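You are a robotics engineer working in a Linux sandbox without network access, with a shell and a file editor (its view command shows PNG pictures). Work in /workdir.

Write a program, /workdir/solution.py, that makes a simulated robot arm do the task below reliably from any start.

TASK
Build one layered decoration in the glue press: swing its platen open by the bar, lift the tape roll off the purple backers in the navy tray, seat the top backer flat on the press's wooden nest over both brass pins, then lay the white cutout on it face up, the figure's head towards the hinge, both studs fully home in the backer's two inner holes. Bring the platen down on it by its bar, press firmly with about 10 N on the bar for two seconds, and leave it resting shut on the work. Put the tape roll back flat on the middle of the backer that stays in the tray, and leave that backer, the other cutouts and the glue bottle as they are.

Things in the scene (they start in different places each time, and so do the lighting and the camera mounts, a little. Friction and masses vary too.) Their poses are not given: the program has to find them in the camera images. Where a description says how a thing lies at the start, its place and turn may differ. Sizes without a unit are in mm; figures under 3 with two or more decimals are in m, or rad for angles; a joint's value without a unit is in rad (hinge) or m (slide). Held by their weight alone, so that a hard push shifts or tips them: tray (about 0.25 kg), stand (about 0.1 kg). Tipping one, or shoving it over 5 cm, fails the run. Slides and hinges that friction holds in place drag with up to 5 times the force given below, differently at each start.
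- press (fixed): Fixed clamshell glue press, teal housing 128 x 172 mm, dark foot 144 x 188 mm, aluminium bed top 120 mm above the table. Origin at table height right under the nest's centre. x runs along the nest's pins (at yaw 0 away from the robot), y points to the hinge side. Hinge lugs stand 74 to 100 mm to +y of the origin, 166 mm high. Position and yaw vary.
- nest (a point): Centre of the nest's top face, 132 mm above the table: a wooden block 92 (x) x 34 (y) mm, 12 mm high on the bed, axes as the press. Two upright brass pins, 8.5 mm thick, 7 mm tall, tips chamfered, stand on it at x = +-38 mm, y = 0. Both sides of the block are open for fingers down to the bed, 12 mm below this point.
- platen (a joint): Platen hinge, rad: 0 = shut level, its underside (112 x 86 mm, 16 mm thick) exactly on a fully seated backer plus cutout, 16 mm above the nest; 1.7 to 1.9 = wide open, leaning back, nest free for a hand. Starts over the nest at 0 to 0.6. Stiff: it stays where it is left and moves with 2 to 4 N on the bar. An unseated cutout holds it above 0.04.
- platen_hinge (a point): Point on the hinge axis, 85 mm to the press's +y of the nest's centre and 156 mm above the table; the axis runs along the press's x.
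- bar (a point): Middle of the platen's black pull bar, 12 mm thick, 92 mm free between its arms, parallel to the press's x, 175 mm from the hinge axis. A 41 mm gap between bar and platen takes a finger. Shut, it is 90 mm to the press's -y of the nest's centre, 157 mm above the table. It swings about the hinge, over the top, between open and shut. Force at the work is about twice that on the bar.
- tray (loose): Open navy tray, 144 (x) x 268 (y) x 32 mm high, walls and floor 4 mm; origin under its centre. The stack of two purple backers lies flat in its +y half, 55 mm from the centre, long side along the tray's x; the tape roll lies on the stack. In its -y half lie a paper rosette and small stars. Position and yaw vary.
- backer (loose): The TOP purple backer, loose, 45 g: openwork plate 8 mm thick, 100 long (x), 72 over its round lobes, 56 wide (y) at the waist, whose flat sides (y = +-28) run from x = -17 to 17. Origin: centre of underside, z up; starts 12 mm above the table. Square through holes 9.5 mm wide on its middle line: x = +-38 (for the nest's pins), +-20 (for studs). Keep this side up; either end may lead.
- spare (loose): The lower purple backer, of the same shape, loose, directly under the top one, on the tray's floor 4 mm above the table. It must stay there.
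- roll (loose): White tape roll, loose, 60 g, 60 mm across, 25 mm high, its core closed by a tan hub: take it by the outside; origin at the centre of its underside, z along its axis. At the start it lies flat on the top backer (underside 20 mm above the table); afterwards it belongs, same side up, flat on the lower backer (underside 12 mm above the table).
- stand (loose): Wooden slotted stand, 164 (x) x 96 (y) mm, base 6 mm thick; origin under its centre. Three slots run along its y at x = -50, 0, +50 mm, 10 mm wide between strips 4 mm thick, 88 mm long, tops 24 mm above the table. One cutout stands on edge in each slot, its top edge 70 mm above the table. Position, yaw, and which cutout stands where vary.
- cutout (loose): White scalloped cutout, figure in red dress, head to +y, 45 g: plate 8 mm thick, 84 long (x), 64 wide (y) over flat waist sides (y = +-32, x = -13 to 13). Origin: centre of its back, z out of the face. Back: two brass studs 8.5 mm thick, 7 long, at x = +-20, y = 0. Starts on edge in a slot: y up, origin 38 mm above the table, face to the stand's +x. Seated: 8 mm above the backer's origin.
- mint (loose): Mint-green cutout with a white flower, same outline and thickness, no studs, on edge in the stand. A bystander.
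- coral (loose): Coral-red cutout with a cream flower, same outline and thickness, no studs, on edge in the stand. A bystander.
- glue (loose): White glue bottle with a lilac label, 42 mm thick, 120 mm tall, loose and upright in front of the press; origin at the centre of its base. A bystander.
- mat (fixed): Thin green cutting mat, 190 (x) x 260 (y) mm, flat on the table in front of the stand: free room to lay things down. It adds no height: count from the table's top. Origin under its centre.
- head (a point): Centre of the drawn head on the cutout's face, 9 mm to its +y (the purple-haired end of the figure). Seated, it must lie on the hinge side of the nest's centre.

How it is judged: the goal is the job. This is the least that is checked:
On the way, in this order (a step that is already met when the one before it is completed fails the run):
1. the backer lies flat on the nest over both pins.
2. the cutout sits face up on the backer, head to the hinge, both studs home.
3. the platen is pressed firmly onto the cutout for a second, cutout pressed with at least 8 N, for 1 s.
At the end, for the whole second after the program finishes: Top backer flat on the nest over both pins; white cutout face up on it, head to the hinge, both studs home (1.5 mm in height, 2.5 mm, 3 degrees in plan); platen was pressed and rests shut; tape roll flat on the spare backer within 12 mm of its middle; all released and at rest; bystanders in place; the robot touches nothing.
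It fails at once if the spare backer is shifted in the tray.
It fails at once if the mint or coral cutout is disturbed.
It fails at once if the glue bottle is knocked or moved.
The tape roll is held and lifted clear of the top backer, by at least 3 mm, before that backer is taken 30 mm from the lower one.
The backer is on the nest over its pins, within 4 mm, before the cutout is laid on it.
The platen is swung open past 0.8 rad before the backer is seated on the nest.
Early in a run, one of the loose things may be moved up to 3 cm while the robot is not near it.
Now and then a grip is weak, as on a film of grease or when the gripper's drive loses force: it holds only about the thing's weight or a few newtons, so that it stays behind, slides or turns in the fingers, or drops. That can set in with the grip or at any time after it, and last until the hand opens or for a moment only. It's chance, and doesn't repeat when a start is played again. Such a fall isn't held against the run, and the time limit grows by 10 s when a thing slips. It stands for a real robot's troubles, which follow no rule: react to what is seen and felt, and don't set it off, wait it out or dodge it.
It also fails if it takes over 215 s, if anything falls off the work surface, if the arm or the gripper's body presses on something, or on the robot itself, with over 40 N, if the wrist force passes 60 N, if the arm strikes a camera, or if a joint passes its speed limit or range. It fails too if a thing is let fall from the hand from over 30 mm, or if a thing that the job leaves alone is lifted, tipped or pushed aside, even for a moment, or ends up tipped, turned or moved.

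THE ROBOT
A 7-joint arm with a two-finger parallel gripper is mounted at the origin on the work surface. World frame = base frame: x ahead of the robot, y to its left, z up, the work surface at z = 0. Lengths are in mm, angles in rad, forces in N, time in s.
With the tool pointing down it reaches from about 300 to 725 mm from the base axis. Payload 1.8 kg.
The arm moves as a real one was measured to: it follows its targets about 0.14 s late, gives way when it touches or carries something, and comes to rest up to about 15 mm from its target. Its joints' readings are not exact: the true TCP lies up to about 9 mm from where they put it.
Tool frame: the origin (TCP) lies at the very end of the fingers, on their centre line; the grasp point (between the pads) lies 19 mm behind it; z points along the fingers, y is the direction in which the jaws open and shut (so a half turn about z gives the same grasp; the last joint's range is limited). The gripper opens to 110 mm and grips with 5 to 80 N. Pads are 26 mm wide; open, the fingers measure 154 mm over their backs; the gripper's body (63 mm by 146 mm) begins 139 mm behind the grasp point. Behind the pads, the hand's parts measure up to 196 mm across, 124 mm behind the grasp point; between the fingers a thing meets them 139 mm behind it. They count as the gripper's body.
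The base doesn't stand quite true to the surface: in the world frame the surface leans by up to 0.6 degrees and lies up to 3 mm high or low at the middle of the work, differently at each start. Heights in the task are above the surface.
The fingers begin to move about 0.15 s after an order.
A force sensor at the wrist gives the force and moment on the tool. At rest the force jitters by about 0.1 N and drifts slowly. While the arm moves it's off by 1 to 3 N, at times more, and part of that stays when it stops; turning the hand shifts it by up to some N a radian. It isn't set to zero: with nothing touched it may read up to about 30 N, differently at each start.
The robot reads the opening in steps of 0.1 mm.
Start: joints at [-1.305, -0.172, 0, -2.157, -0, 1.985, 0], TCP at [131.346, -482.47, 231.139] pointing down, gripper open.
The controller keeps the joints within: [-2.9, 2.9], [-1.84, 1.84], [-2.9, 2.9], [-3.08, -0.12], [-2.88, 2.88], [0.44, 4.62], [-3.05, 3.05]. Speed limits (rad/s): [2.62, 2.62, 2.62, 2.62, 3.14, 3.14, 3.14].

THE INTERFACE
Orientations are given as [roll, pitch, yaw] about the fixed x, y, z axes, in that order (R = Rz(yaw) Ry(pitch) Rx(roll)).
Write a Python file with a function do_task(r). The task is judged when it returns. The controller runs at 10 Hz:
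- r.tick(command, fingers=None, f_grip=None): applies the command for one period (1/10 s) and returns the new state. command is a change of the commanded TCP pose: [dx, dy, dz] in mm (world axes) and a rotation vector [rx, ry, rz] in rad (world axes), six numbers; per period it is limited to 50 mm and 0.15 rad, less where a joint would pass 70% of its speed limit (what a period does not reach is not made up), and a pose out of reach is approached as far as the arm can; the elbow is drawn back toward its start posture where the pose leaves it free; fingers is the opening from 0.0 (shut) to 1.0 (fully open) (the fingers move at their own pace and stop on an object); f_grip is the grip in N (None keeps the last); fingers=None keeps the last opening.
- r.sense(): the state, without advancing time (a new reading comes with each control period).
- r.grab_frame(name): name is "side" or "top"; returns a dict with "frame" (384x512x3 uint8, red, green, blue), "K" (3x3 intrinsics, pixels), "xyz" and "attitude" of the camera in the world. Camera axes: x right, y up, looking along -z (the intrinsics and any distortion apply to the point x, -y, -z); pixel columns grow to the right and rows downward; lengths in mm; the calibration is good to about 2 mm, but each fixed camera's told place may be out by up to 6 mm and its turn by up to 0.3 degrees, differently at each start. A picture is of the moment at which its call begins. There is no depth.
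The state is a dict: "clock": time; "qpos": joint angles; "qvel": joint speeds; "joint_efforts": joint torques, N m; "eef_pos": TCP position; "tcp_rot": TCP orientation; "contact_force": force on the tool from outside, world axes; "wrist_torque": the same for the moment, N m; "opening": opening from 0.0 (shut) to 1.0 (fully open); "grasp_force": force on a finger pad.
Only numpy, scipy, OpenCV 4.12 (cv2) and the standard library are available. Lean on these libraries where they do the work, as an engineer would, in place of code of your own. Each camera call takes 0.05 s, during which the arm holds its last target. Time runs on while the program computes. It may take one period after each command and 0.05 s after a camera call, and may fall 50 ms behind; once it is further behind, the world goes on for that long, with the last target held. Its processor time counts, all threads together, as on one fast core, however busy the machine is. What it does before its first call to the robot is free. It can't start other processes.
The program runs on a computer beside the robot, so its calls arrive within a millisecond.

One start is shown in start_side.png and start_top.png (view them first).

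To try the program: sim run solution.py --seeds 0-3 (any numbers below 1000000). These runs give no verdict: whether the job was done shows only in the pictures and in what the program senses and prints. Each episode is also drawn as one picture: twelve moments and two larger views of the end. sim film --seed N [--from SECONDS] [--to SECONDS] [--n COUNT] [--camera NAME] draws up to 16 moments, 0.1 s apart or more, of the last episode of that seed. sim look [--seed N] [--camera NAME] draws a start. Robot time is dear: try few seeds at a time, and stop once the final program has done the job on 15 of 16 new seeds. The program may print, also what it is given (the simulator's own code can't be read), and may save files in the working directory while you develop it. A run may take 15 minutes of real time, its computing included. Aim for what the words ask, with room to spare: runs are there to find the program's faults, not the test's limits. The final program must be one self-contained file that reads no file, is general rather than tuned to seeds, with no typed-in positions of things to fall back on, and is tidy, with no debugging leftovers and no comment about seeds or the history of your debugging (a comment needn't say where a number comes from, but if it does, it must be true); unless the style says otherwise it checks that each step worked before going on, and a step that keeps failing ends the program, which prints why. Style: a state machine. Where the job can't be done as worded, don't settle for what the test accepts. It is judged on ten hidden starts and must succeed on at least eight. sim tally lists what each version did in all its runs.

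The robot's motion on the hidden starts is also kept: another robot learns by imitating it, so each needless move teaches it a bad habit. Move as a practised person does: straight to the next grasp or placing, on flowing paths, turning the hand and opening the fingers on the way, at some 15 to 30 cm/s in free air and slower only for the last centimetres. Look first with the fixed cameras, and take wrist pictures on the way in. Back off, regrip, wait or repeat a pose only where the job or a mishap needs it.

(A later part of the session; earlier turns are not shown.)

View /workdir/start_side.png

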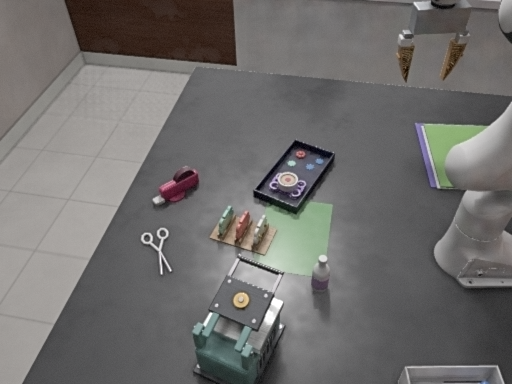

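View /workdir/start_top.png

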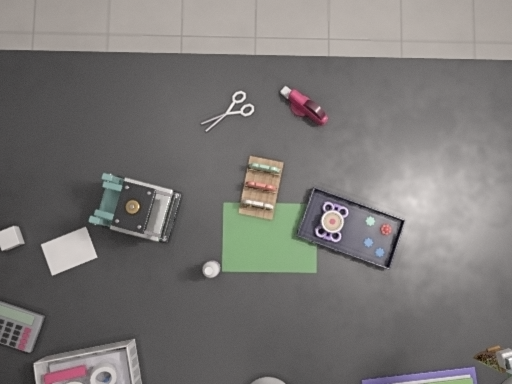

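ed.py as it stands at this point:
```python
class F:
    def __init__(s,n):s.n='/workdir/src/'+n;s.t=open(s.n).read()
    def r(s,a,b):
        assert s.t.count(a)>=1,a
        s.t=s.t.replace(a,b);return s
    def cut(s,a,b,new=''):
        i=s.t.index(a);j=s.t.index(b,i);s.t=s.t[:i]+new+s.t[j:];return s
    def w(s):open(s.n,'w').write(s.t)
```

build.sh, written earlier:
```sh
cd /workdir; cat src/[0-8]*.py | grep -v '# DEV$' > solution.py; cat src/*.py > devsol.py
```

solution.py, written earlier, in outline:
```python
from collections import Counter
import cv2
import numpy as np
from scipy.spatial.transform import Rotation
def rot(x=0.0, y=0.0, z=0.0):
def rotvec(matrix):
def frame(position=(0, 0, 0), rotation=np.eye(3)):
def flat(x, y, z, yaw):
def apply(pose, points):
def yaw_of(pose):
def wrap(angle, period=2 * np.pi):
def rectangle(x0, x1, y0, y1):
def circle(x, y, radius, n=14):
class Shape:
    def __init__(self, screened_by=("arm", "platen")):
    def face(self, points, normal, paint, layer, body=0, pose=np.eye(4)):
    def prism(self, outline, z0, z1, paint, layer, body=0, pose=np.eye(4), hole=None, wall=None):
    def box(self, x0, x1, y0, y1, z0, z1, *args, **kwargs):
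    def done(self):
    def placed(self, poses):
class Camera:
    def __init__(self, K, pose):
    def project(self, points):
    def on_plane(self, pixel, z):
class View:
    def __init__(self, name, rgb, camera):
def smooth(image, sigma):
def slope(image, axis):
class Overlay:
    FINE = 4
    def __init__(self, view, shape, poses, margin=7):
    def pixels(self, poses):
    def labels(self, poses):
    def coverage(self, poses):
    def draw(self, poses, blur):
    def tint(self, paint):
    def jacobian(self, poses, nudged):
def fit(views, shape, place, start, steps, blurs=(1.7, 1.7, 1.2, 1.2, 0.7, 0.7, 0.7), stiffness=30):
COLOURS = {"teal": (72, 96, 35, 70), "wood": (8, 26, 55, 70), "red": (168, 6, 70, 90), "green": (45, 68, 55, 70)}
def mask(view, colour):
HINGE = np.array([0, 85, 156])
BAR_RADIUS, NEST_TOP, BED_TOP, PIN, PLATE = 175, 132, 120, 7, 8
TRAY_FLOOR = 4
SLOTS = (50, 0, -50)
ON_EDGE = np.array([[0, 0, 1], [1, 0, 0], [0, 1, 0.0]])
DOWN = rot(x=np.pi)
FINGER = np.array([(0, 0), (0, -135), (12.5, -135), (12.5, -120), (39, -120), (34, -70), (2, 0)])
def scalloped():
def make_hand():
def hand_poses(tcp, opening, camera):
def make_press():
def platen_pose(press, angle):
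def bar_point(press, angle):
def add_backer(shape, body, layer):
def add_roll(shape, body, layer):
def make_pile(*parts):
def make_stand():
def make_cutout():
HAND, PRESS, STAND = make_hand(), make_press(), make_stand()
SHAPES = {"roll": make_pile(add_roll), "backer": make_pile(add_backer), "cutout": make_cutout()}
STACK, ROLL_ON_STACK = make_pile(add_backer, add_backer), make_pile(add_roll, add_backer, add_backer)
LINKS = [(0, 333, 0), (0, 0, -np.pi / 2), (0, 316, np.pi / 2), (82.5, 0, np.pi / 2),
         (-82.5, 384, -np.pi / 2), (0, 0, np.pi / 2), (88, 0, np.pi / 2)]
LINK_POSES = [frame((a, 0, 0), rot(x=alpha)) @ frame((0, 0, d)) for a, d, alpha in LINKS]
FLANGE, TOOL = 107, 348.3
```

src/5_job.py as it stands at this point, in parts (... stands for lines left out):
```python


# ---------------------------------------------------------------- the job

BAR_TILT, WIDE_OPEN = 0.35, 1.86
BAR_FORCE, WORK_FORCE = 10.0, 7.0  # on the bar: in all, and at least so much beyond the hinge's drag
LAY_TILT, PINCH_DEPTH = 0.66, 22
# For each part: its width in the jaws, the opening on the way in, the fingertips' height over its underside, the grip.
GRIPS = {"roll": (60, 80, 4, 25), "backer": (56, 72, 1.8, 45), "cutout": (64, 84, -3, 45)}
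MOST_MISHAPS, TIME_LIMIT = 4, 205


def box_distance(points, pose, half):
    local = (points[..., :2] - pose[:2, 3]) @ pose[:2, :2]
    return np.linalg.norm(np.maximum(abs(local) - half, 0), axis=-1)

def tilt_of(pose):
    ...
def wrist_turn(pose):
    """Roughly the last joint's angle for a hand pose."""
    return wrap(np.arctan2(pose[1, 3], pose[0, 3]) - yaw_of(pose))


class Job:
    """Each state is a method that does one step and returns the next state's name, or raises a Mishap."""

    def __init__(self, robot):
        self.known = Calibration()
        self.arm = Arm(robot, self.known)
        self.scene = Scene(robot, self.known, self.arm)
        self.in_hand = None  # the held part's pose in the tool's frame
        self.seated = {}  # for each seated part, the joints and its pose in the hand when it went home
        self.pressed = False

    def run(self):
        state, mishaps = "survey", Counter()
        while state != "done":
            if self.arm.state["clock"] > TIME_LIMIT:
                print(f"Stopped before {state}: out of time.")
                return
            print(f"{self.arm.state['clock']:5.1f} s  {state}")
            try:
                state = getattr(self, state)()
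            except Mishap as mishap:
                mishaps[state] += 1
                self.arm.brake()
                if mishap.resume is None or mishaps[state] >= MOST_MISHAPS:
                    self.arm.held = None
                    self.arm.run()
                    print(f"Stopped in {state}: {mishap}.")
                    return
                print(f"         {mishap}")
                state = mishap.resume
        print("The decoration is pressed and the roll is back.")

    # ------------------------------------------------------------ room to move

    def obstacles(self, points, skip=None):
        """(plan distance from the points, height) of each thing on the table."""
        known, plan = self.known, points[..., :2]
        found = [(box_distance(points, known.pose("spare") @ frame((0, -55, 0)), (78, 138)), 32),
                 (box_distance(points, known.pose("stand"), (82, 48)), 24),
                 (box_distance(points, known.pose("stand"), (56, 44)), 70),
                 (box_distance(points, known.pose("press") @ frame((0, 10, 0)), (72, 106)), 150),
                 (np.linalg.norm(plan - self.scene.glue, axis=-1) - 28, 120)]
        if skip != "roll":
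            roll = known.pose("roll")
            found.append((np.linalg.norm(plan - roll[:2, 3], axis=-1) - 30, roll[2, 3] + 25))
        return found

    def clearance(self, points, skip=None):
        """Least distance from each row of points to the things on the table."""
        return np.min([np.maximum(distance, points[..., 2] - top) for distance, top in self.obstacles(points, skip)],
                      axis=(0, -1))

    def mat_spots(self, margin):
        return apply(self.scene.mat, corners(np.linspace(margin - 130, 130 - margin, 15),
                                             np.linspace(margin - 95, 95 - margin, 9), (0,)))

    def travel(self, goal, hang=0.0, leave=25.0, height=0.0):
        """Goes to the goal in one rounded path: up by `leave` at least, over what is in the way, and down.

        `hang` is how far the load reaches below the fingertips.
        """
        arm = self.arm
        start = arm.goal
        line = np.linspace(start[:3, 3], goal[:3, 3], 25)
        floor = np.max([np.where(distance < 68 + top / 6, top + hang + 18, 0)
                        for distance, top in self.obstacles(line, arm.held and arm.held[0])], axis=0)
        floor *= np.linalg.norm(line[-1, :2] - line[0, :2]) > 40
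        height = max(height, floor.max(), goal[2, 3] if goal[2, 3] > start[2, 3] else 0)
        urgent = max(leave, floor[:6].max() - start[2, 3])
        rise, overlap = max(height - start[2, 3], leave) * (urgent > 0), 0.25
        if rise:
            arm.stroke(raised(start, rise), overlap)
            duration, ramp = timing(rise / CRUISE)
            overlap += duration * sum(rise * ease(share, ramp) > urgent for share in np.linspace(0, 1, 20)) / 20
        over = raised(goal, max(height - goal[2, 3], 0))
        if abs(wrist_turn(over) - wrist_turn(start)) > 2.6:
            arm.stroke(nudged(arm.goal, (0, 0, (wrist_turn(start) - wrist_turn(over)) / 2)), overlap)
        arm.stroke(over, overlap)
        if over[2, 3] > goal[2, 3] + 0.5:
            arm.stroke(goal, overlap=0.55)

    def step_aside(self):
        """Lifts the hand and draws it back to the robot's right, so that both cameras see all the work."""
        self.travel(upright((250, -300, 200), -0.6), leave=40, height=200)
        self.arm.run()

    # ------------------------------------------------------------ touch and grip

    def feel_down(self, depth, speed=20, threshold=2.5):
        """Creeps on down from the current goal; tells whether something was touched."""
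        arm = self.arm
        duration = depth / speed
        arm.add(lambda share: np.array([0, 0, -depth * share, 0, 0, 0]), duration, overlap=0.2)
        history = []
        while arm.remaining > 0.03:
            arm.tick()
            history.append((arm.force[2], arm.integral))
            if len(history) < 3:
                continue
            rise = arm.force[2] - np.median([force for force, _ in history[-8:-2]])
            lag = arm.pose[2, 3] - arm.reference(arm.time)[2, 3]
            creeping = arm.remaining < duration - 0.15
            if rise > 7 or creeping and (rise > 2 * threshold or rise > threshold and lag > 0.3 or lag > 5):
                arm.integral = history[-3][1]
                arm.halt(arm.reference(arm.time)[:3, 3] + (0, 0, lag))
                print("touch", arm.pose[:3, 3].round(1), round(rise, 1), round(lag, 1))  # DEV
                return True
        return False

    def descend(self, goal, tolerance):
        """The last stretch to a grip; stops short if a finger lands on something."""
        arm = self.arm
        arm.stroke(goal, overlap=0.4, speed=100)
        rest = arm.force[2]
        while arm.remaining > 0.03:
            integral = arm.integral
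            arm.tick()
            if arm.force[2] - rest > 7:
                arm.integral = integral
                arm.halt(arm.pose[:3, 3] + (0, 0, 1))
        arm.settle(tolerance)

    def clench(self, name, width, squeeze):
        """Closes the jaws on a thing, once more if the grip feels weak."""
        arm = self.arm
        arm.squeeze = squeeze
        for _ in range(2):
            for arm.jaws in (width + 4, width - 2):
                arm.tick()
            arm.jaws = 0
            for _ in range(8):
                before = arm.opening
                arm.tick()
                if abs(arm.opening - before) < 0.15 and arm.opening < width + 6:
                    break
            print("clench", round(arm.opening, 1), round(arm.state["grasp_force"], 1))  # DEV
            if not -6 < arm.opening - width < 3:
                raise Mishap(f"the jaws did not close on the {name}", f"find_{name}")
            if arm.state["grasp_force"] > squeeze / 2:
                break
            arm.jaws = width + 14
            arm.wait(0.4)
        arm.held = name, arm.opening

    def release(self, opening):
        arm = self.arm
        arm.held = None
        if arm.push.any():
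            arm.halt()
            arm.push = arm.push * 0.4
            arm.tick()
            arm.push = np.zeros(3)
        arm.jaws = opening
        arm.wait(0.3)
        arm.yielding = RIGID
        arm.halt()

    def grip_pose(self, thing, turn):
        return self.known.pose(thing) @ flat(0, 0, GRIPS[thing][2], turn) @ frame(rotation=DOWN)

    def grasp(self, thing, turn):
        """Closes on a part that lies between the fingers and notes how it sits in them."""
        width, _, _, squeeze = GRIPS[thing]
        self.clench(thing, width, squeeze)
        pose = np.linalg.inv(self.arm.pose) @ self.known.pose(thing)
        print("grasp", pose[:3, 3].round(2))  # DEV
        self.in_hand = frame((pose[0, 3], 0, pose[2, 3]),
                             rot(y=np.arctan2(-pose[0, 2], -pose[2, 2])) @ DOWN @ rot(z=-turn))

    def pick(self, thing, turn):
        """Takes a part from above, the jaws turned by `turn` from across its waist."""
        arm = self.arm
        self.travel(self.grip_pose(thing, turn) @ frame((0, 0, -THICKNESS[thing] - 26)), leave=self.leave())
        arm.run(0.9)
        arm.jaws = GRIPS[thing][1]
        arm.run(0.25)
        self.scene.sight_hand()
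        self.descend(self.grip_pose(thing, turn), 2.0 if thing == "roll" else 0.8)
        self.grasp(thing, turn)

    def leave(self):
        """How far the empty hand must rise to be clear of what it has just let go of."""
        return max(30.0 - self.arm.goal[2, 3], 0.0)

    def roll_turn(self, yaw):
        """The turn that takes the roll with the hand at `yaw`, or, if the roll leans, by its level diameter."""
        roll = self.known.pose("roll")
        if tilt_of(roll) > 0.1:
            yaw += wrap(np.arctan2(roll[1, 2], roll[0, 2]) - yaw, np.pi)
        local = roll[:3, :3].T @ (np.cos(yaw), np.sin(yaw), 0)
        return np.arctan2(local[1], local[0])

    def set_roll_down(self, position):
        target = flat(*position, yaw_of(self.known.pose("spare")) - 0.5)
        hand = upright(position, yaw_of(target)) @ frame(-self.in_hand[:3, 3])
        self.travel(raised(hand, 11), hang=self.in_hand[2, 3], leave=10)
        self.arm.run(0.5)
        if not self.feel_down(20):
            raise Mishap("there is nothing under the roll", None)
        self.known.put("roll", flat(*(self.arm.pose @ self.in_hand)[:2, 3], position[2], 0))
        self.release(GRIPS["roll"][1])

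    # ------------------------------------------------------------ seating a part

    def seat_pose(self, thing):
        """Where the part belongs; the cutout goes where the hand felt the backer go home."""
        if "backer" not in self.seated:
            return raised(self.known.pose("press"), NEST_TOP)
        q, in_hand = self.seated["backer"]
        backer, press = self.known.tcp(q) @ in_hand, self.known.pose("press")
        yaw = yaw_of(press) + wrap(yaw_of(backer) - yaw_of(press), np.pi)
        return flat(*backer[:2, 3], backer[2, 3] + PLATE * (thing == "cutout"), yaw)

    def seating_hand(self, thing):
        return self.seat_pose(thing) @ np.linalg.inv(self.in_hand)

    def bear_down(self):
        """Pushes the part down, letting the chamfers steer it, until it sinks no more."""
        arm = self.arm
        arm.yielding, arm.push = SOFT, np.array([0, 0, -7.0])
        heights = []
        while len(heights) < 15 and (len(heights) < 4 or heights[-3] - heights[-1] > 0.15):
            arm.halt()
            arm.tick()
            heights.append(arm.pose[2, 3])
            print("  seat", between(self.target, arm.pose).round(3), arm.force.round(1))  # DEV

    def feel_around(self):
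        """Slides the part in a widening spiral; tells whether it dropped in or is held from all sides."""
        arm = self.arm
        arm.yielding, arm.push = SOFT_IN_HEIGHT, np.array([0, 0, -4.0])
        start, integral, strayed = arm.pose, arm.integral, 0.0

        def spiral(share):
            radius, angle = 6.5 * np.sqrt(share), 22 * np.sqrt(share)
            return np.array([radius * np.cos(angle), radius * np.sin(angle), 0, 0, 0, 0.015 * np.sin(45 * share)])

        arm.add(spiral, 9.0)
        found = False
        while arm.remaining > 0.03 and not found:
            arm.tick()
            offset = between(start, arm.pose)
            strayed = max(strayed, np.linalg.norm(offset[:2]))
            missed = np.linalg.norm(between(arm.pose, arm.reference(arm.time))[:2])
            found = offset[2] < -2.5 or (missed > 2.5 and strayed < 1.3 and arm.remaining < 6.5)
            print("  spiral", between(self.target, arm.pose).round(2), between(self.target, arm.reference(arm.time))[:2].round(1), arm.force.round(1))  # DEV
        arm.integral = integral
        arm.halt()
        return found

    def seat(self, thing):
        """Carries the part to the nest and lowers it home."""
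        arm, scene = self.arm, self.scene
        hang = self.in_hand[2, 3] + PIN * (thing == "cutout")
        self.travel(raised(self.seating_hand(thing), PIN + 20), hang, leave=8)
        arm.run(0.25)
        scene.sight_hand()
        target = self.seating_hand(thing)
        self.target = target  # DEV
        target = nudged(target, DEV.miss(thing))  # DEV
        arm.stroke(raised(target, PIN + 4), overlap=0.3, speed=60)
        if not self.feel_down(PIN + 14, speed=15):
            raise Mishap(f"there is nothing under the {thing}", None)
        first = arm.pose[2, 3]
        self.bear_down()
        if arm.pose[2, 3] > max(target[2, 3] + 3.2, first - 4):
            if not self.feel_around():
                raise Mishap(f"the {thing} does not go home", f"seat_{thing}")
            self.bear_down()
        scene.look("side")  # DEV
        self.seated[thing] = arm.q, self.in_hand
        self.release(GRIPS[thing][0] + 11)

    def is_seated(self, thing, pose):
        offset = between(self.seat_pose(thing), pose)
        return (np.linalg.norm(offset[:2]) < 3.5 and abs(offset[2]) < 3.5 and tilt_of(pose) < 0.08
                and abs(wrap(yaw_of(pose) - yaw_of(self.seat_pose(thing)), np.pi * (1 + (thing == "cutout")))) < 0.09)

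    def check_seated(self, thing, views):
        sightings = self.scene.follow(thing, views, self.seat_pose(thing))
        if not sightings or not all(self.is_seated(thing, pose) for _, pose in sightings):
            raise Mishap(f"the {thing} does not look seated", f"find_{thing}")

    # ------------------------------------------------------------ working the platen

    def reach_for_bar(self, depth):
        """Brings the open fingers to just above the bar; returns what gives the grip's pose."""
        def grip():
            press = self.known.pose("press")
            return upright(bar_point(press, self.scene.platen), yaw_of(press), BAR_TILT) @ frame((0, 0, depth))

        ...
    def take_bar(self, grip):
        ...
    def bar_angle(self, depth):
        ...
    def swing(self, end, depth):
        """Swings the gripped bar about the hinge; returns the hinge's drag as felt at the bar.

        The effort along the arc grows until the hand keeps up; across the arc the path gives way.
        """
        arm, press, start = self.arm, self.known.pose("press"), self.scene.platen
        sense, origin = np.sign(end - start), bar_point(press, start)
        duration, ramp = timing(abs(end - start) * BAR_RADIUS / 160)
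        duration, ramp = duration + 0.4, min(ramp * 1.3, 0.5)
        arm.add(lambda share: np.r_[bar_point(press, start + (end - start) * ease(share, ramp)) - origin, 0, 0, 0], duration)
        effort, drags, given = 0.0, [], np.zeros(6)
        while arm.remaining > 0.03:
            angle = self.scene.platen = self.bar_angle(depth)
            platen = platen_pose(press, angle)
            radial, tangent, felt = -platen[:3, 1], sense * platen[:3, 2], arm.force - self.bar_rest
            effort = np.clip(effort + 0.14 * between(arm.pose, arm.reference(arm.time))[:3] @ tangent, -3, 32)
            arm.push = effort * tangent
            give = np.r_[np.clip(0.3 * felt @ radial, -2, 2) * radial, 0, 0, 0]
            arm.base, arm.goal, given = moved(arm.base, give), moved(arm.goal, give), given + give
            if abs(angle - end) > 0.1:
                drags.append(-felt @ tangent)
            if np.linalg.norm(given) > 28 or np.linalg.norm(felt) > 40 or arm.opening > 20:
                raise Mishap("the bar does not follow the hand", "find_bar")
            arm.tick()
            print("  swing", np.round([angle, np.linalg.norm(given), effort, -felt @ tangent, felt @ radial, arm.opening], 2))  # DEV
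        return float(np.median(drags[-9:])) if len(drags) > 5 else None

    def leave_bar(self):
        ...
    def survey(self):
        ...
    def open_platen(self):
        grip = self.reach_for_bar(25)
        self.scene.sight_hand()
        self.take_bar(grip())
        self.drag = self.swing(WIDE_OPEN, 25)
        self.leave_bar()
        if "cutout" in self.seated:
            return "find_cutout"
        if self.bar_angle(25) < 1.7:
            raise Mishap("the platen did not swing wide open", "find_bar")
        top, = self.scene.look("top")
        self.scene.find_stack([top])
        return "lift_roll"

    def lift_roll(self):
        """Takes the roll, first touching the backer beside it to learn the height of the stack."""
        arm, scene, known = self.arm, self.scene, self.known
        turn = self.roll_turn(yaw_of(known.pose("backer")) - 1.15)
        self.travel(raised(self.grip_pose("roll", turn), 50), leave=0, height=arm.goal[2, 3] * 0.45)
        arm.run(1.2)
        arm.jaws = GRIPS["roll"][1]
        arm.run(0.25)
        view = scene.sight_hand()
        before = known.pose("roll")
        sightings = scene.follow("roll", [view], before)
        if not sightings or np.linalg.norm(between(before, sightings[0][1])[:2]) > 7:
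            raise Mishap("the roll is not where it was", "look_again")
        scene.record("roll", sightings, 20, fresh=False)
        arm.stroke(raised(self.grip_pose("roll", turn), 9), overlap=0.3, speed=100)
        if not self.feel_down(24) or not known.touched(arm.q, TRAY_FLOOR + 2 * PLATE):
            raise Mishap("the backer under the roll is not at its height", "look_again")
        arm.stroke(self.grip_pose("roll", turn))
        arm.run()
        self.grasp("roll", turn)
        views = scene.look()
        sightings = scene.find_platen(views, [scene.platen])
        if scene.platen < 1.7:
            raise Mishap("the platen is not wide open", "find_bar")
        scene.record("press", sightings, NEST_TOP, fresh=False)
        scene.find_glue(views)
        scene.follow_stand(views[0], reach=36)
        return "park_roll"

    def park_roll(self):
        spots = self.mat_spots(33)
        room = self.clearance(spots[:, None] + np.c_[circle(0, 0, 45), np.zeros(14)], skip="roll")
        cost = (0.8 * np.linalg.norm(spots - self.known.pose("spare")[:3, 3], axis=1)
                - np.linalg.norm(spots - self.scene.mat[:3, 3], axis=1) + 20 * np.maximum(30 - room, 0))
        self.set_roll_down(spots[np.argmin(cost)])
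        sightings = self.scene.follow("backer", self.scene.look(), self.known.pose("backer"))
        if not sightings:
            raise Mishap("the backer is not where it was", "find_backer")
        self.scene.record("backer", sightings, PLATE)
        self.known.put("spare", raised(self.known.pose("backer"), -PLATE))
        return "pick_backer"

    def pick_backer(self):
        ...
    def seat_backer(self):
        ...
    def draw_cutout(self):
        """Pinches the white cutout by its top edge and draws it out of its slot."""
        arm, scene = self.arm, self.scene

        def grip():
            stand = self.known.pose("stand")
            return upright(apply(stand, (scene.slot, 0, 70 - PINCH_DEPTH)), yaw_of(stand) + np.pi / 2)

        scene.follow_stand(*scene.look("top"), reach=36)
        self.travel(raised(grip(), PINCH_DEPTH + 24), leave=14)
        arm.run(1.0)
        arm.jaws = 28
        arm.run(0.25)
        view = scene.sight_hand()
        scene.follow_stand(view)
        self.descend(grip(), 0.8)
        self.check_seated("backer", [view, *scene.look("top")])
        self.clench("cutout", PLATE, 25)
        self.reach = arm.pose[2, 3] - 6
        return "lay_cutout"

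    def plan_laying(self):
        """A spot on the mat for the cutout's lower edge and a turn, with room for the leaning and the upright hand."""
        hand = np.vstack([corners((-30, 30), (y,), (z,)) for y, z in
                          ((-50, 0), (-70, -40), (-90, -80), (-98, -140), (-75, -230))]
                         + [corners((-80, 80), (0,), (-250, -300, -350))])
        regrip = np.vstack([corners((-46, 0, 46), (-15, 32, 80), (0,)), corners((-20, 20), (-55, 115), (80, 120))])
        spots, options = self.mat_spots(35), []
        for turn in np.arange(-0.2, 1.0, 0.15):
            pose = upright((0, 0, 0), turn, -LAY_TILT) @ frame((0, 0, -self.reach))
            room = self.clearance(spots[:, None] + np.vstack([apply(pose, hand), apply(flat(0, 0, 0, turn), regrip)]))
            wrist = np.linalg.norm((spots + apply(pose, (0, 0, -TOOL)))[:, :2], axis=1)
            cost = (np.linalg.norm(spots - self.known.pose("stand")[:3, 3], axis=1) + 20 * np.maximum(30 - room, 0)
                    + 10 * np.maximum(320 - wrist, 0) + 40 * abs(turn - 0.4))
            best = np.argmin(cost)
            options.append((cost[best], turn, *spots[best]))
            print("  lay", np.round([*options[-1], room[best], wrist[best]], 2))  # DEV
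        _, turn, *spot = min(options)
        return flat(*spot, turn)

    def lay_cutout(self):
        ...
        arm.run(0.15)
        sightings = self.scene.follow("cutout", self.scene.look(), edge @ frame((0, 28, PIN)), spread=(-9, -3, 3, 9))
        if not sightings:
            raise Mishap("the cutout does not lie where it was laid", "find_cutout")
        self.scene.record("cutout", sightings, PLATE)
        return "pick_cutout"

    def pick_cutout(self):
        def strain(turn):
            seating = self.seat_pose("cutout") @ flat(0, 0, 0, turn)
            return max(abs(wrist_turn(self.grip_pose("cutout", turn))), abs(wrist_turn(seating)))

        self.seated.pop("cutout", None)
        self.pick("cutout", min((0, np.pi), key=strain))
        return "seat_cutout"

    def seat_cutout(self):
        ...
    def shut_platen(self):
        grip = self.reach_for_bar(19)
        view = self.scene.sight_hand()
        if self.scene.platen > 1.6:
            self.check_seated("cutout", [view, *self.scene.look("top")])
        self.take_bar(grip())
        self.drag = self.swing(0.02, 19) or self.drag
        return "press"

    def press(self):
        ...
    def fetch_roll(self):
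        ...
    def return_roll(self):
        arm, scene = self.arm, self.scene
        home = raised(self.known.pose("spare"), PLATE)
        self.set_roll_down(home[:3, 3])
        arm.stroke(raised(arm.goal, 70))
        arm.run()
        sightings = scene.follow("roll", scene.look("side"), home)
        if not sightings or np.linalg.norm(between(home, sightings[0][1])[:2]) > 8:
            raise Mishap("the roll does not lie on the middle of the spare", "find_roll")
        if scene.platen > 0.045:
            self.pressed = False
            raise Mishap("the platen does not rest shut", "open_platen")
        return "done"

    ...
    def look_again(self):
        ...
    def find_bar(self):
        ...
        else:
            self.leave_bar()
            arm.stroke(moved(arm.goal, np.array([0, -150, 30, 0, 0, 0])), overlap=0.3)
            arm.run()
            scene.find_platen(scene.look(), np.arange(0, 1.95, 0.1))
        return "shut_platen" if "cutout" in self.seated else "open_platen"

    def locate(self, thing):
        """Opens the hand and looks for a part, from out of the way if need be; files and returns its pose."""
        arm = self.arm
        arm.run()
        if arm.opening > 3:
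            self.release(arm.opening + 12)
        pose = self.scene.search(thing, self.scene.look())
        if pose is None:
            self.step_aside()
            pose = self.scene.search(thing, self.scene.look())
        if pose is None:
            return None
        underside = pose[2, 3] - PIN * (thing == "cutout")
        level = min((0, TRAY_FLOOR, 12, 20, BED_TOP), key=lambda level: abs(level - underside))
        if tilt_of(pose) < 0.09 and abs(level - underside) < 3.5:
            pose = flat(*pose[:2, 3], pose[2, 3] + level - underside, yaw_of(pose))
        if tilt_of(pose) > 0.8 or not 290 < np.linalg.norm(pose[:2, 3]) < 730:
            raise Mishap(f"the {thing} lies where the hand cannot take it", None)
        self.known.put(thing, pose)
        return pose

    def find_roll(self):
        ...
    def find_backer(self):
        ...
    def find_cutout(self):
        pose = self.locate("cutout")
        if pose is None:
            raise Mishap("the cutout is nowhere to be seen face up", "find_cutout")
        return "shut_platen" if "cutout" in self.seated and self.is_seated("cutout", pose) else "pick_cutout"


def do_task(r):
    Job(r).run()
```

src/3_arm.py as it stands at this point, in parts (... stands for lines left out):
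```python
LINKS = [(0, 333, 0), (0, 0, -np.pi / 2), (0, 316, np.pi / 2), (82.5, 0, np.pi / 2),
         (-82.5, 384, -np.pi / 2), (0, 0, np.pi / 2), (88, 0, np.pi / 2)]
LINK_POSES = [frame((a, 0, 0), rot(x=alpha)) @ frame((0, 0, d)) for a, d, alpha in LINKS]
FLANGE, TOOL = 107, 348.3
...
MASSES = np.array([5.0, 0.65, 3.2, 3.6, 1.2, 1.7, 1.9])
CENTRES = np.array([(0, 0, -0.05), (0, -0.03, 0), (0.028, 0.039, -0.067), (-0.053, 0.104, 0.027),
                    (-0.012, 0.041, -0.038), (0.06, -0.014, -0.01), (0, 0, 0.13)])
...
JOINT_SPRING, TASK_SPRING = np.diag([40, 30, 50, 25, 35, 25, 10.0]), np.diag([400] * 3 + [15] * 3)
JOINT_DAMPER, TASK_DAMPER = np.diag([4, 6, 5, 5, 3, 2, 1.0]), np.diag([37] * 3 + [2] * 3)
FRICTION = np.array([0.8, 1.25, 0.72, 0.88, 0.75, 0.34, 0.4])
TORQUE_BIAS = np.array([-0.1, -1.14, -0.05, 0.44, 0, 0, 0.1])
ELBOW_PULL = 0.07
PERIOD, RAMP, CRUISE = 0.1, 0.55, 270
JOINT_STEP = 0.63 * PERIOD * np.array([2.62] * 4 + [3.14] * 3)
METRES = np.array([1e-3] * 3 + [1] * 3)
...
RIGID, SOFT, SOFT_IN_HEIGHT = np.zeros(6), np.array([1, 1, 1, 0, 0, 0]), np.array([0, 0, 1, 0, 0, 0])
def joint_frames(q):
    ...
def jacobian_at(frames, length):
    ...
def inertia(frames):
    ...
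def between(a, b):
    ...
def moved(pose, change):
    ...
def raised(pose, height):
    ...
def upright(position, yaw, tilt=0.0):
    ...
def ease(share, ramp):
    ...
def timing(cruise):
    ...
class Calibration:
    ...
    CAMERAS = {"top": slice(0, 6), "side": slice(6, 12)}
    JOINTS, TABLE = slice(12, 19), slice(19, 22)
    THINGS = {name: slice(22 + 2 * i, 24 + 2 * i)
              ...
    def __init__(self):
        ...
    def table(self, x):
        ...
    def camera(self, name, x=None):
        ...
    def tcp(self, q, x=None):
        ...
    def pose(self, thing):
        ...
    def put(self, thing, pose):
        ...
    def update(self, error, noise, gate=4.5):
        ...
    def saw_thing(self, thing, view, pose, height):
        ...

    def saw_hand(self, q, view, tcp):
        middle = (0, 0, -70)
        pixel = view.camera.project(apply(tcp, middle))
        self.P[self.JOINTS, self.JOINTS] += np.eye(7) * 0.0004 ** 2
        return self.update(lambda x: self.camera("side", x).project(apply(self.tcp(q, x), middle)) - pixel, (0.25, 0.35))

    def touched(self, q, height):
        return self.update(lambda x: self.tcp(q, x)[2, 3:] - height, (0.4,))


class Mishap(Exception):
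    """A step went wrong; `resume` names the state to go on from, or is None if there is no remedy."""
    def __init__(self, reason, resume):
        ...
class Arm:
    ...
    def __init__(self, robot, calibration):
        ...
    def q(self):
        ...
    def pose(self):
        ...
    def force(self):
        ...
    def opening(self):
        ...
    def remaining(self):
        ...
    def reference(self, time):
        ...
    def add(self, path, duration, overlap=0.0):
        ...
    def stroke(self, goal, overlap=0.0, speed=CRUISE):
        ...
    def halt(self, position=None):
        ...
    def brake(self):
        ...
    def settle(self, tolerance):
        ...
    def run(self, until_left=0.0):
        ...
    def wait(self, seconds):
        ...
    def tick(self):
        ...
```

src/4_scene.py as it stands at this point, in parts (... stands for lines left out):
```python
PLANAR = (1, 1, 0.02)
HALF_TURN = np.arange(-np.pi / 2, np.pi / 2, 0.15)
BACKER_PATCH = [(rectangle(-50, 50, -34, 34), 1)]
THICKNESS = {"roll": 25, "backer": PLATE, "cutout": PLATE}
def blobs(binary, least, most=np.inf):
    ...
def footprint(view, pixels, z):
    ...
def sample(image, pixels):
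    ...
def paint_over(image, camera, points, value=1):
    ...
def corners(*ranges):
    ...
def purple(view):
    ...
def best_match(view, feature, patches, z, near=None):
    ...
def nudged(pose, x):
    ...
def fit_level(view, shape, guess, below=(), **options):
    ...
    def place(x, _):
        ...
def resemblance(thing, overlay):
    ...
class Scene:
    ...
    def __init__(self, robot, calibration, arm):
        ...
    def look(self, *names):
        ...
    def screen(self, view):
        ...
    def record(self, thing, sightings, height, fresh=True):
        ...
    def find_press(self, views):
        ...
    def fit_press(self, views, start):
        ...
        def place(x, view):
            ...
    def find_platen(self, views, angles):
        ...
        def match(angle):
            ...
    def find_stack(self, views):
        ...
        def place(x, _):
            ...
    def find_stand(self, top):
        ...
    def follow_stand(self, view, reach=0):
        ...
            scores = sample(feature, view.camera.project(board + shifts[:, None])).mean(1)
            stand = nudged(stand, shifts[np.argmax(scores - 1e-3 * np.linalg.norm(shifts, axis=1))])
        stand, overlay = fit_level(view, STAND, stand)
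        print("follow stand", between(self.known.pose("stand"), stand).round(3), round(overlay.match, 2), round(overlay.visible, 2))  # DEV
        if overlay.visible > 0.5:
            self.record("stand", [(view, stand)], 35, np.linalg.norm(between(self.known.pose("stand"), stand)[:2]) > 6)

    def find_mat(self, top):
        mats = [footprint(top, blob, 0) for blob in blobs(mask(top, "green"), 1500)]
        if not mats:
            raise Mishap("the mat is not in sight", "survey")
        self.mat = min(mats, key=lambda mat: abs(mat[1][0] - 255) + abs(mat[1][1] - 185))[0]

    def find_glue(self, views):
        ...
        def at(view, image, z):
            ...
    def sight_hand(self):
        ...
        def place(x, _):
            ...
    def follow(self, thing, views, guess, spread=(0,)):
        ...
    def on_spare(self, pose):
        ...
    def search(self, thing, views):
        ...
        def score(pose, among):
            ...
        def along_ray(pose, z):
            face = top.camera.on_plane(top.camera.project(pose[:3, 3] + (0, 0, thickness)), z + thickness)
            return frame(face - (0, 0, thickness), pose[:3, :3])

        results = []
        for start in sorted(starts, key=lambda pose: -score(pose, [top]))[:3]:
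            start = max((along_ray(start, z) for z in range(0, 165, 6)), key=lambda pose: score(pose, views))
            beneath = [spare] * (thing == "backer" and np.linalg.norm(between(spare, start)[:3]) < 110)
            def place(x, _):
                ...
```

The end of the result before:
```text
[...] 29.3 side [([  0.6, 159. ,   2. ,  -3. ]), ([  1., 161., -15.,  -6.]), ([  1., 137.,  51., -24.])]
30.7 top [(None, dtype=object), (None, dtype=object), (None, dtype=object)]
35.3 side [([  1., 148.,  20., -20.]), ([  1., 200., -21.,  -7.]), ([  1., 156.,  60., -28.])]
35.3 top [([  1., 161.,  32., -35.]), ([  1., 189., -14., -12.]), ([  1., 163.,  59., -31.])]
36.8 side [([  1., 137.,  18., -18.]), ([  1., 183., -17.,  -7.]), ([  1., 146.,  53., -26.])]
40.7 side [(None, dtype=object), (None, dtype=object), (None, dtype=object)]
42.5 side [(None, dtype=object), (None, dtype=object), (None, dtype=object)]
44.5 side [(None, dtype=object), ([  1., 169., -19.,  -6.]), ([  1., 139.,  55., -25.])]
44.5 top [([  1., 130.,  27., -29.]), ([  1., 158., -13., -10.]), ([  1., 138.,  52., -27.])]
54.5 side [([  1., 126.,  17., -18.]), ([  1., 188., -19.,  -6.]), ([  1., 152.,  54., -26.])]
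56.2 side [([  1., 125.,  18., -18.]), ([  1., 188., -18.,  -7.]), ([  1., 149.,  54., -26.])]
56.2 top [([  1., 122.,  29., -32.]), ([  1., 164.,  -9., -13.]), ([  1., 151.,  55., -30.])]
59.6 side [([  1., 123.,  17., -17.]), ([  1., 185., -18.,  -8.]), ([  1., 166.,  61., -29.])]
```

```bash
cd /workdir && cat > e1.py <<'E'
from ed import F
f=F('5_job.py')
f.r("LAY_TILT, PINCH_DEPTH = 0.66, 22","LAY_TILT, PINCH_DEPTH = 0.38, 22")
f.r('''        self.pressed = False

    def run''','''        self.finds = Counter()
        self.drag, self.bar_rest, self.pressed = 3.0, None, False

    def run''')
f.cut('    def step_aside','    # ------------------------------------------------------------ touch','''    def step_aside(self):
        """Lifts the hand and draws it back towards the robot, so that both cameras see all the work."""
        x, y, _ = self.arm.goal[:3, 3]
        bearing = np.clip(np.arctan2(y, x), -0.6, -0.15)
        self.travel(upright(rot(z=bearing) @ (310, 0, 210), bearing), leave=40, height=210)
        self.arm.run()

''')
f.r("pose = np.linalg.inv(self.arm.pose) @ self.known.pose(thing)","pose = np.linalg.inv(self.known.tcp(self.arm.q)) @ self.known.pose(thing)")
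f.cut('    def pick(self','    def roll_turn','''    def pick(self, thing, turn):
        """Takes a part from above, the jaws turned by `turn` from across its waist."""
        arm = self.arm
        hover = self.grip_pose(thing, turn) @ frame((0, 0, -THICKNESS[thing] - 26))
        self.travel(hover, leave=max(30.0 - arm.goal[2, 3], 0.0))
        arm.run(0.9)
        arm.jaws = GRIPS[thing][1]
        arm.run(0.25)
        self.scene.sight_hand()
        self.descend(self.grip_pose(thing, turn), 2.0 if thing == "roll" else 0.8)
        self.grasp(thing, turn)

''')
f.cut('    def set_roll_down','    # ------------------------------------------------------------ seating','''    def set_down(self, thing, position, yaw):
        """Puts the held part's origin down at a position, with the hand at `yaw`."""
        arm, known = self.arm, self.known
        hand = upright(position, yaw) @ frame(-self.in_hand[:3, 3])
        self.travel(raised(hand, 13), self.in_hand[2, 3] + STUDS[thing], leave=12)
        arm.run(0.4)
        if not self.feel_down(22):
            raise Mishap(f"there is nothing under the {thing}", None)
        if thing == "roll":
            known.touched(arm.q, hand[2, 3], 0.7)
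        pose = known.tcp(arm.q) @ self.in_hand
        known.put(thing, flat(*pose[:2, 3], position[2], yaw_of(pose)))
        self.release(GRIPS[thing][1])

''')
f.r('''        return flat(*backer[:2, 3], backer[2, 3] + PLATE * (thing == "cutout"), yaw)''',
'''        height = np.clip(backer[2, 3], NEST_TOP - 3, NEST_TOP + 3)
        return flat(*backer[:2, 3], height + PLATE * (thing == "cutout"), yaw)''')
f.r('''hang = self.in_hand[2, 3] + PIN * (thing == "cutout")
        self.travel(raised(self.seating_hand(thing), PIN + 20), hang, leave=8)''','''self.travel(raised(self.seating_hand(thing), PIN + 20), self.in_hand[2, 3] + STUDS[thing], leave=8)''')
f.r('''            if not self.feel_around():
                raise Mishap(f"the {thing} does not go home", f"seat_{thing}")''','''            if arm.pose[2, 3] > target[2, 3] + PIN + 5 or not self.feel_around():
                raise Mishap(f"the {thing} does not go home", "regrip")''')
f.cut('    def is_seated','    # ------------------------------------------------------------ working','''    def is_seated(self, thing, pose):
        """Judges a seen pose against the seen press."""
        home = raised(self.known.pose("press"), NEST_TOP + PLATE * (thing == "cutout"))
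        offset, turn = between(home, pose)[:3], wrap(yaw_of(pose) - yaw_of(home), np.pi * (1 + (thing == "cutout")))
        print("seated?", thing, offset.round(1), round(turn, 3))  # DEV
        return np.linalg.norm(offset[:2]) < 4 and abs(offset[2]) < 3.5 and tilt_of(pose) < 0.08 and abs(turn) < 0.09

    def check_seated(self, thing, views):
        sightings = self.scene.follow(thing, views, raised(self.known.pose("press"), NEST_TOP + PLATE * (thing == "cutout")))
        if not sightings or not all(self.is_seated(thing, pose) for _, pose in sightings):
            raise Mishap(f"the {thing} does not look seated", f"find_{thing}")

''')
f.r('''"""Swings the gripped bar about the hinge; returns the hinge's drag as felt at the bar.''','''"""Swings the gripped bar about the hinge and notes the hinge's drag as felt at the bar.''')
f.r('''        return float(np.median(drags[-9:])) if len(drags) > 5 else None''','''        if len(drags) > 5:
            self.drag = float(np.median(drags[-9:]))''')
f.r("self.drag = self.swing(WIDE_OPEN, 25)","self.swing(WIDE_OPEN, 25)").r("self.drag = self.swing(0.02, 19) or self.drag","self.swing(0.02, 19)")
f.r('''        if "cutout" in self.seated:
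            return "find_cutout"
        if self.bar_angle(25) < 1.7:
            raise Mishap("the platen did not swing wide open", "find_bar")
''','''        if self.scene.platen < 1.7:
            raise Mishap("the platen did not swing wide open", "find_bar")
        if "cutout" in self.seated:
            return "find_cutout"
''')
f.r("known.touched(arm.q, TRAY_FLOOR + 2 * PLATE)","known.touched(arm.q, TRAY_FLOOR + 2 * PLATE, 0.4)")
f.r("self.set_roll_down(spots[np.argmin(cost)])",'self.set_down("roll", spots[np.argmin(cost)], yaw_of(self.known.pose("spare")) - 0.5)')
f.r("self.set_roll_down(home[:3, 3])",'self.set_down("roll", home[:3, 3], yaw_of(home) - 0.5)')
f.r('''        self.reach = arm.pose[2, 3] - 6
''','')
f.cut('    def plan_laying','    def pick_cutout','''    def laying_place(self):
        """A place on the mat for a part, with room for the hand both leaning and upright, and for the folded arm."""
        hand = np.vstack([corners((-15, 15), (-y, y), (z,)) for y, z in ((44, 0), (62, -35), (80, -70), (86, -130))]
                         + [corners((-32, 32), (-74, 74), (-158,)), corners((-80, 80), (-60, 60), (-250,))])
        leaning = upright((0, -14, 40), 0, -LAY_TILT)
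        points = np.vstack([apply(leaning, hand * (1, 0.8, 1)), apply(upright((0, 0, 4), 0, -0.15), hand),
                            apply(DOWN_FRAME, hand), corners((-50, 0, 50), (-36, 36), (0,))])
        spots, options = self.mat_spots(50), []
        for turn in np.arange(0.1, 1.1, 0.15):
            room = self.clearance(spots[:, None] + points @ rot(z=turn).T)
            wrist = np.linalg.norm((spots + rot(z=turn) @ apply(leaning, (0, 0, -TOOL)))[:, :2], axis=1)
            cost = (np.linalg.norm(spots - self.known.pose("stand")[:3, 3], axis=1) + 150 * abs(turn - 0.55)
                    + 20 * np.maximum(30 - room, 0) + 20 * np.maximum(355 - wrist, 0))
            best = np.argmin(cost)
            options.append((cost[best], room[best], turn, *spots[best], wrist[best]))
        _, room, turn, *spot, wrist = min(options)
        print("  lay", np.round(min(options), 2))  # DEV
        if room < 5:
            raise Mishap("there is no room on the mat", None)
        return flat(*spot, turn)

    def lay_cutout(self):
        """Leans the cutout's lower edge on the mat and lets it down on its back along the opening finger."""
        arm, place = self.arm, self.laying_place()
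        yaw, reach = yaw_of(place), 64 - PINCH_DEPTH
        leaning = upright(apply(place, (0, -32, 0)), yaw, -LAY_TILT) @ frame((0, PLATE / 2, -reach))
        self.travel(raised(leaning, 13), hang=reach, leave=50)
        arm.run(0.4)
        if not self.feel_down(24, threshold=2.0):
            raise Mishap("there is nothing under the cutout", None)
        place = place @ frame((0, (leaning[2, 3] - arm.pose[2, 3]) * np.tan(LAY_TILT), PIN))
        self.known.put("cutout", place)
        arm.held = None
        arm.stroke(upright(apply(place, (0, -1, 7)), yaw, -0.15), speed=60)
        for arm.jaws in np.linspace(16, GRIPS["cutout"][1], 7):
            arm.tick()
        arm.run()
        sightings = self.scene.follow("cutout", [self.scene.sight_hand()], place, spread=(-8, -3, 2))
        if not sightings:
            raise Mishap("the cutout does not lie where it was laid", "find_cutout")
        self.scene.record("cutout", sightings, PLATE)
        self.descend(self.grip_pose("cutout", 0), 0.8)
        self.grasp("cutout", 0)
        return "seat_cutout"

''')
f.r("apply(DOWN_FRAME, hand)","hand @ DOWN")
f.r("options.append((cost[best], room[best], turn, *spots[best], wrist[best]))","options.append((cost[best], room[best], turn, *spots[best]))").r("_, room, turn, *spot, wrist = min","_, room, turn, *spot = min")
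f.cut('    def locate','def do_task','''    def regrip(self):
        """Lays a part that will not go home on the mat, to take it afresh."""
        thing, place = self.arm.held[0], self.laying_place()
        self.set_down(thing, apply(place, (0, 0, STUDS[thing])), self.arm_yaw(yaw_of(place)))
        self.finds[thing] = 0
        return f"find_{thing}"

    def look_below(self, thing):
        """Tells whether a part has stayed under the hand; only one such look is trusted before a full search."""
        arm, known = self.arm, self.known
        self.finds[thing] += 1
        if self.finds[thing] > 1 or thing not in known.poses:
            return False
        offset = between(known.pose(thing), arm.pose)
        if np.linalg.norm(offset[:2]) > 45 or offset[2] > 90:
            return False
        sightings = self.scene.follow(thing, self.scene.look("side"), known.pose(thing))
        if sightings:
            self.scene.record(thing, sightings, PLATE, np.linalg.norm(between(known.pose(thing), sightings[0][1])[:2]) > 3)
        return bool(sightings)

    def locate(self, thing):
        """Opens the hand and looks for a part, from out of the way if need be; files and returns its pose."""
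        arm, known = self.arm, self.known
        arm.run()
        if arm.held or 3 < arm.opening < arm.jaws - 3 or arm.jaws == 0:
            self.release(arm.opening + 12)
        if self.look_below(thing):
            return known.pose(thing)
        self.step_aside()
        self.finds[thing] = 0
        pose = self.scene.search(thing, self.scene.look())
        if pose is None:
            return None
        if tilt_of(pose) > 0.8 or not 300 < np.linalg.norm(pose[:2, 3]) < 725:
            raise Mishap(f"the {thing} lies where the hand cannot take it", None)
        known.put(thing, self.bedded(thing, pose))
        return known.pose(thing)

    def bedded(self, thing, pose):
        """The seen pose, levelled on to the surface under it if it is nearly so."""
        if box_distance(pose[:3, 3], self.tray(), (72, 134)) == 0:
            levels = TRAY_FLOOR + PLATE * np.arange(3)
        elif box_distance(pose[:3, 3], self.known.pose("press"), (67, 64)) == 0:
            levels = np.array([BED_TOP, NEST_TOP, NEST_TOP + PLATE])
        else:
            levels = np.zeros(1)
        levels = np.r_[levels + STUDS[thing], levels[2:]]
        level = levels[np.argmin(abs(levels - pose[2, 3]))]
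        return flat(*pose[:2, 3], level, yaw_of(pose)) if tilt_of(pose) < 0.09 and abs(level - pose[2, 3]) < 4 else pose

    def find_roll(self):
        pose = self.locate("roll")
        if pose is None:
            raise Mishap("the roll is nowhere to be seen right side up", "find_roll")
        if self.pressed:
            return "fetch_roll"
        if pose[2, 3] == 0:
            return "pick_backer"
        self.pick("roll", self.roll_turn(yaw_of(self.arm.goal)))
        return "park_roll"

    def find_backer(self):
        pose = self.locate("backer")
        if pose is None or np.linalg.norm(between(self.known.pose("spare"), pose)[:3]) < PLATE - 2:
            raise Mishap("the top backer is nowhere to be seen", "find_backer")
        return "draw_cutout" if "backer" in self.seated and self.is_seated("backer", pose) else "pick_backer"

    def find_cutout(self):
        self.arm.run()
        if "cutout" not in self.known.poses and self.scene.slot_is_filled():
            self.release(28)
            return "draw_cutout"
        pose = self.locate("cutout")
        if pose is None:
            raise Mishap("the cutout is nowhere to be seen face up", "find_cutout")
        return "shut_platen" if "cutout" in self.seated and self.is_seated("cutout", pose) else "pick_cutout"


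''')
f.r("self.arm_yaw(yaw_of(place)))","yaw_of(place) + np.pi * round((yaw_of(self.arm.goal) - yaw_of(place)) / np.pi))")
f.r("        if arm.held or 3 < arm.opening < arm.jaws - 3 or arm.jaws == 0:\n            self.release(arm.opening + 12)","        if arm.jaws == 0 and arm.opening > 3:\n            self.release(arm.opening + 12)")
f.r('''    def obstacles(self''','''    def tray(self):
        return self.known.pose("spare") @ frame((0, -55, 0))

    def obstacles(self''').r('known.pose("spare") @ frame((0, -55, 0)), (78, 138))','self.tray(), (78, 138))')
f.r("MOST_MISHAPS, TIME",'STUDS = {"roll": 0, "backer": 0, "cutout": PIN}\nMOST_MISHAPS, TIME')
f.w()
F('3_arm.py').r("def touched(self, q, height):","def touched(self, q, height, noise):").r("- height, (0.4,))","- height, (noise,))").w()
f=F('4_scene.py')
f.r('''beneath = [spare] * (thing == "backer" and np.linalg.norm(between(spare, start)[:3]) < 110)''','''beneath = [spare] if thing == "backer" and np.linalg.norm(between(spare, start)[:3]) < 110 else []''')
f.r('''    def find_mat(self''','''    def slot_is_filled(self):
        """Whether the side view shows the white cutout's top rim in its slot, rather than the wood behind it."""
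        view, = self.look("side")
        rim = view.camera.project(apply(self.known.pose("stand"), corners((self.slot,), range(-12, 13, 4), (70,))))
        colours = sample(view.ycc, rim)[sample(view.screens["arm"], rim) == 0]
        return len(colours) > 1 and np.median((colours[:, 1] - colours[:, 2]) / colours[:, 0]) < 0.15

    def find_mat(self''')
f.w()
E
python3 e1.py && sh build.sh && cat > mc.py <<'E'
from solution import *
import types
rg=np.random.default_rng(0);out=[]
for i in range(150):
    j=Job.__new__(Job);k=j.known=Calibration();U=rg.uniform
    j.scene=types.SimpleNamespace(glue=np.array([U(350,450),U(105,215)]),mat=flat(445+U(-10,10),U(-10,10),0,np.pi/2))
    k.put('press',flat(U(495,590),U(210,335),0,U(-.3,.3)));k.put('stand',flat(U(560,650),U(-50,60),0,U(-.3,.3)));k.put('spare',flat(U(470,600),U(-265,-155),4,U(-.35,.35)))
    spots=j.mat_spots(33);room=j.clearance(spots[:,None]+np.c_[circle(0,0,45),np.zeros(14)],skip='roll')
    cost=(0.8*np.linalg.norm(spots-k.pose('spare')[:3,3],axis=1)-np.linalg.norm(spots-j.scene.mat[:3,3],axis=1)+20*np.maximum(30-room,0))
    k.put('roll',flat(*spots[np.argmin(cost)],0))
    try:p=j.laying_place()
    except Mishap:print('none');continue
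    P=np.vstack([corners((-50,0,50),(-36,36),(0,)),corners((-15,15),(-62,62),(35,)),corners((-15,15),(-86,105),(110,))])
    out.append((*p[:2,3],yaw_of(p),j.clearance(apply(p,P)[None])[0],np.linalg.norm(apply(p@upright((0,-14,40),0,-LAY_TILT),(0,0,-TOOL))[:2]),room[np.argmin(cost)]))
np.set_printoptions(precision=2,suppress=True);print(np.percentile(out,[0,3,10,50,90,100],axis=0))
import time;t=time.time();j.laying_place();print(time.time()-t)
E
python3 mc.py
```

```text
none
none
[[390.04 -87.84   0.1    8.72 352.34  29.13]
 [396.18 -36.23   0.1   10.12 355.4   29.76]
 [400.54 -20.76   0.21  14.67 358.66  30.75]
 [435.46  17.2    0.55  28.71 379.42  35.27]
 [472.35  62.98   0.85  33.95 452.35  41.23]
 [486.18  83.97   1.    37.73 494.6   44.22]]
0.028672218322753906
```

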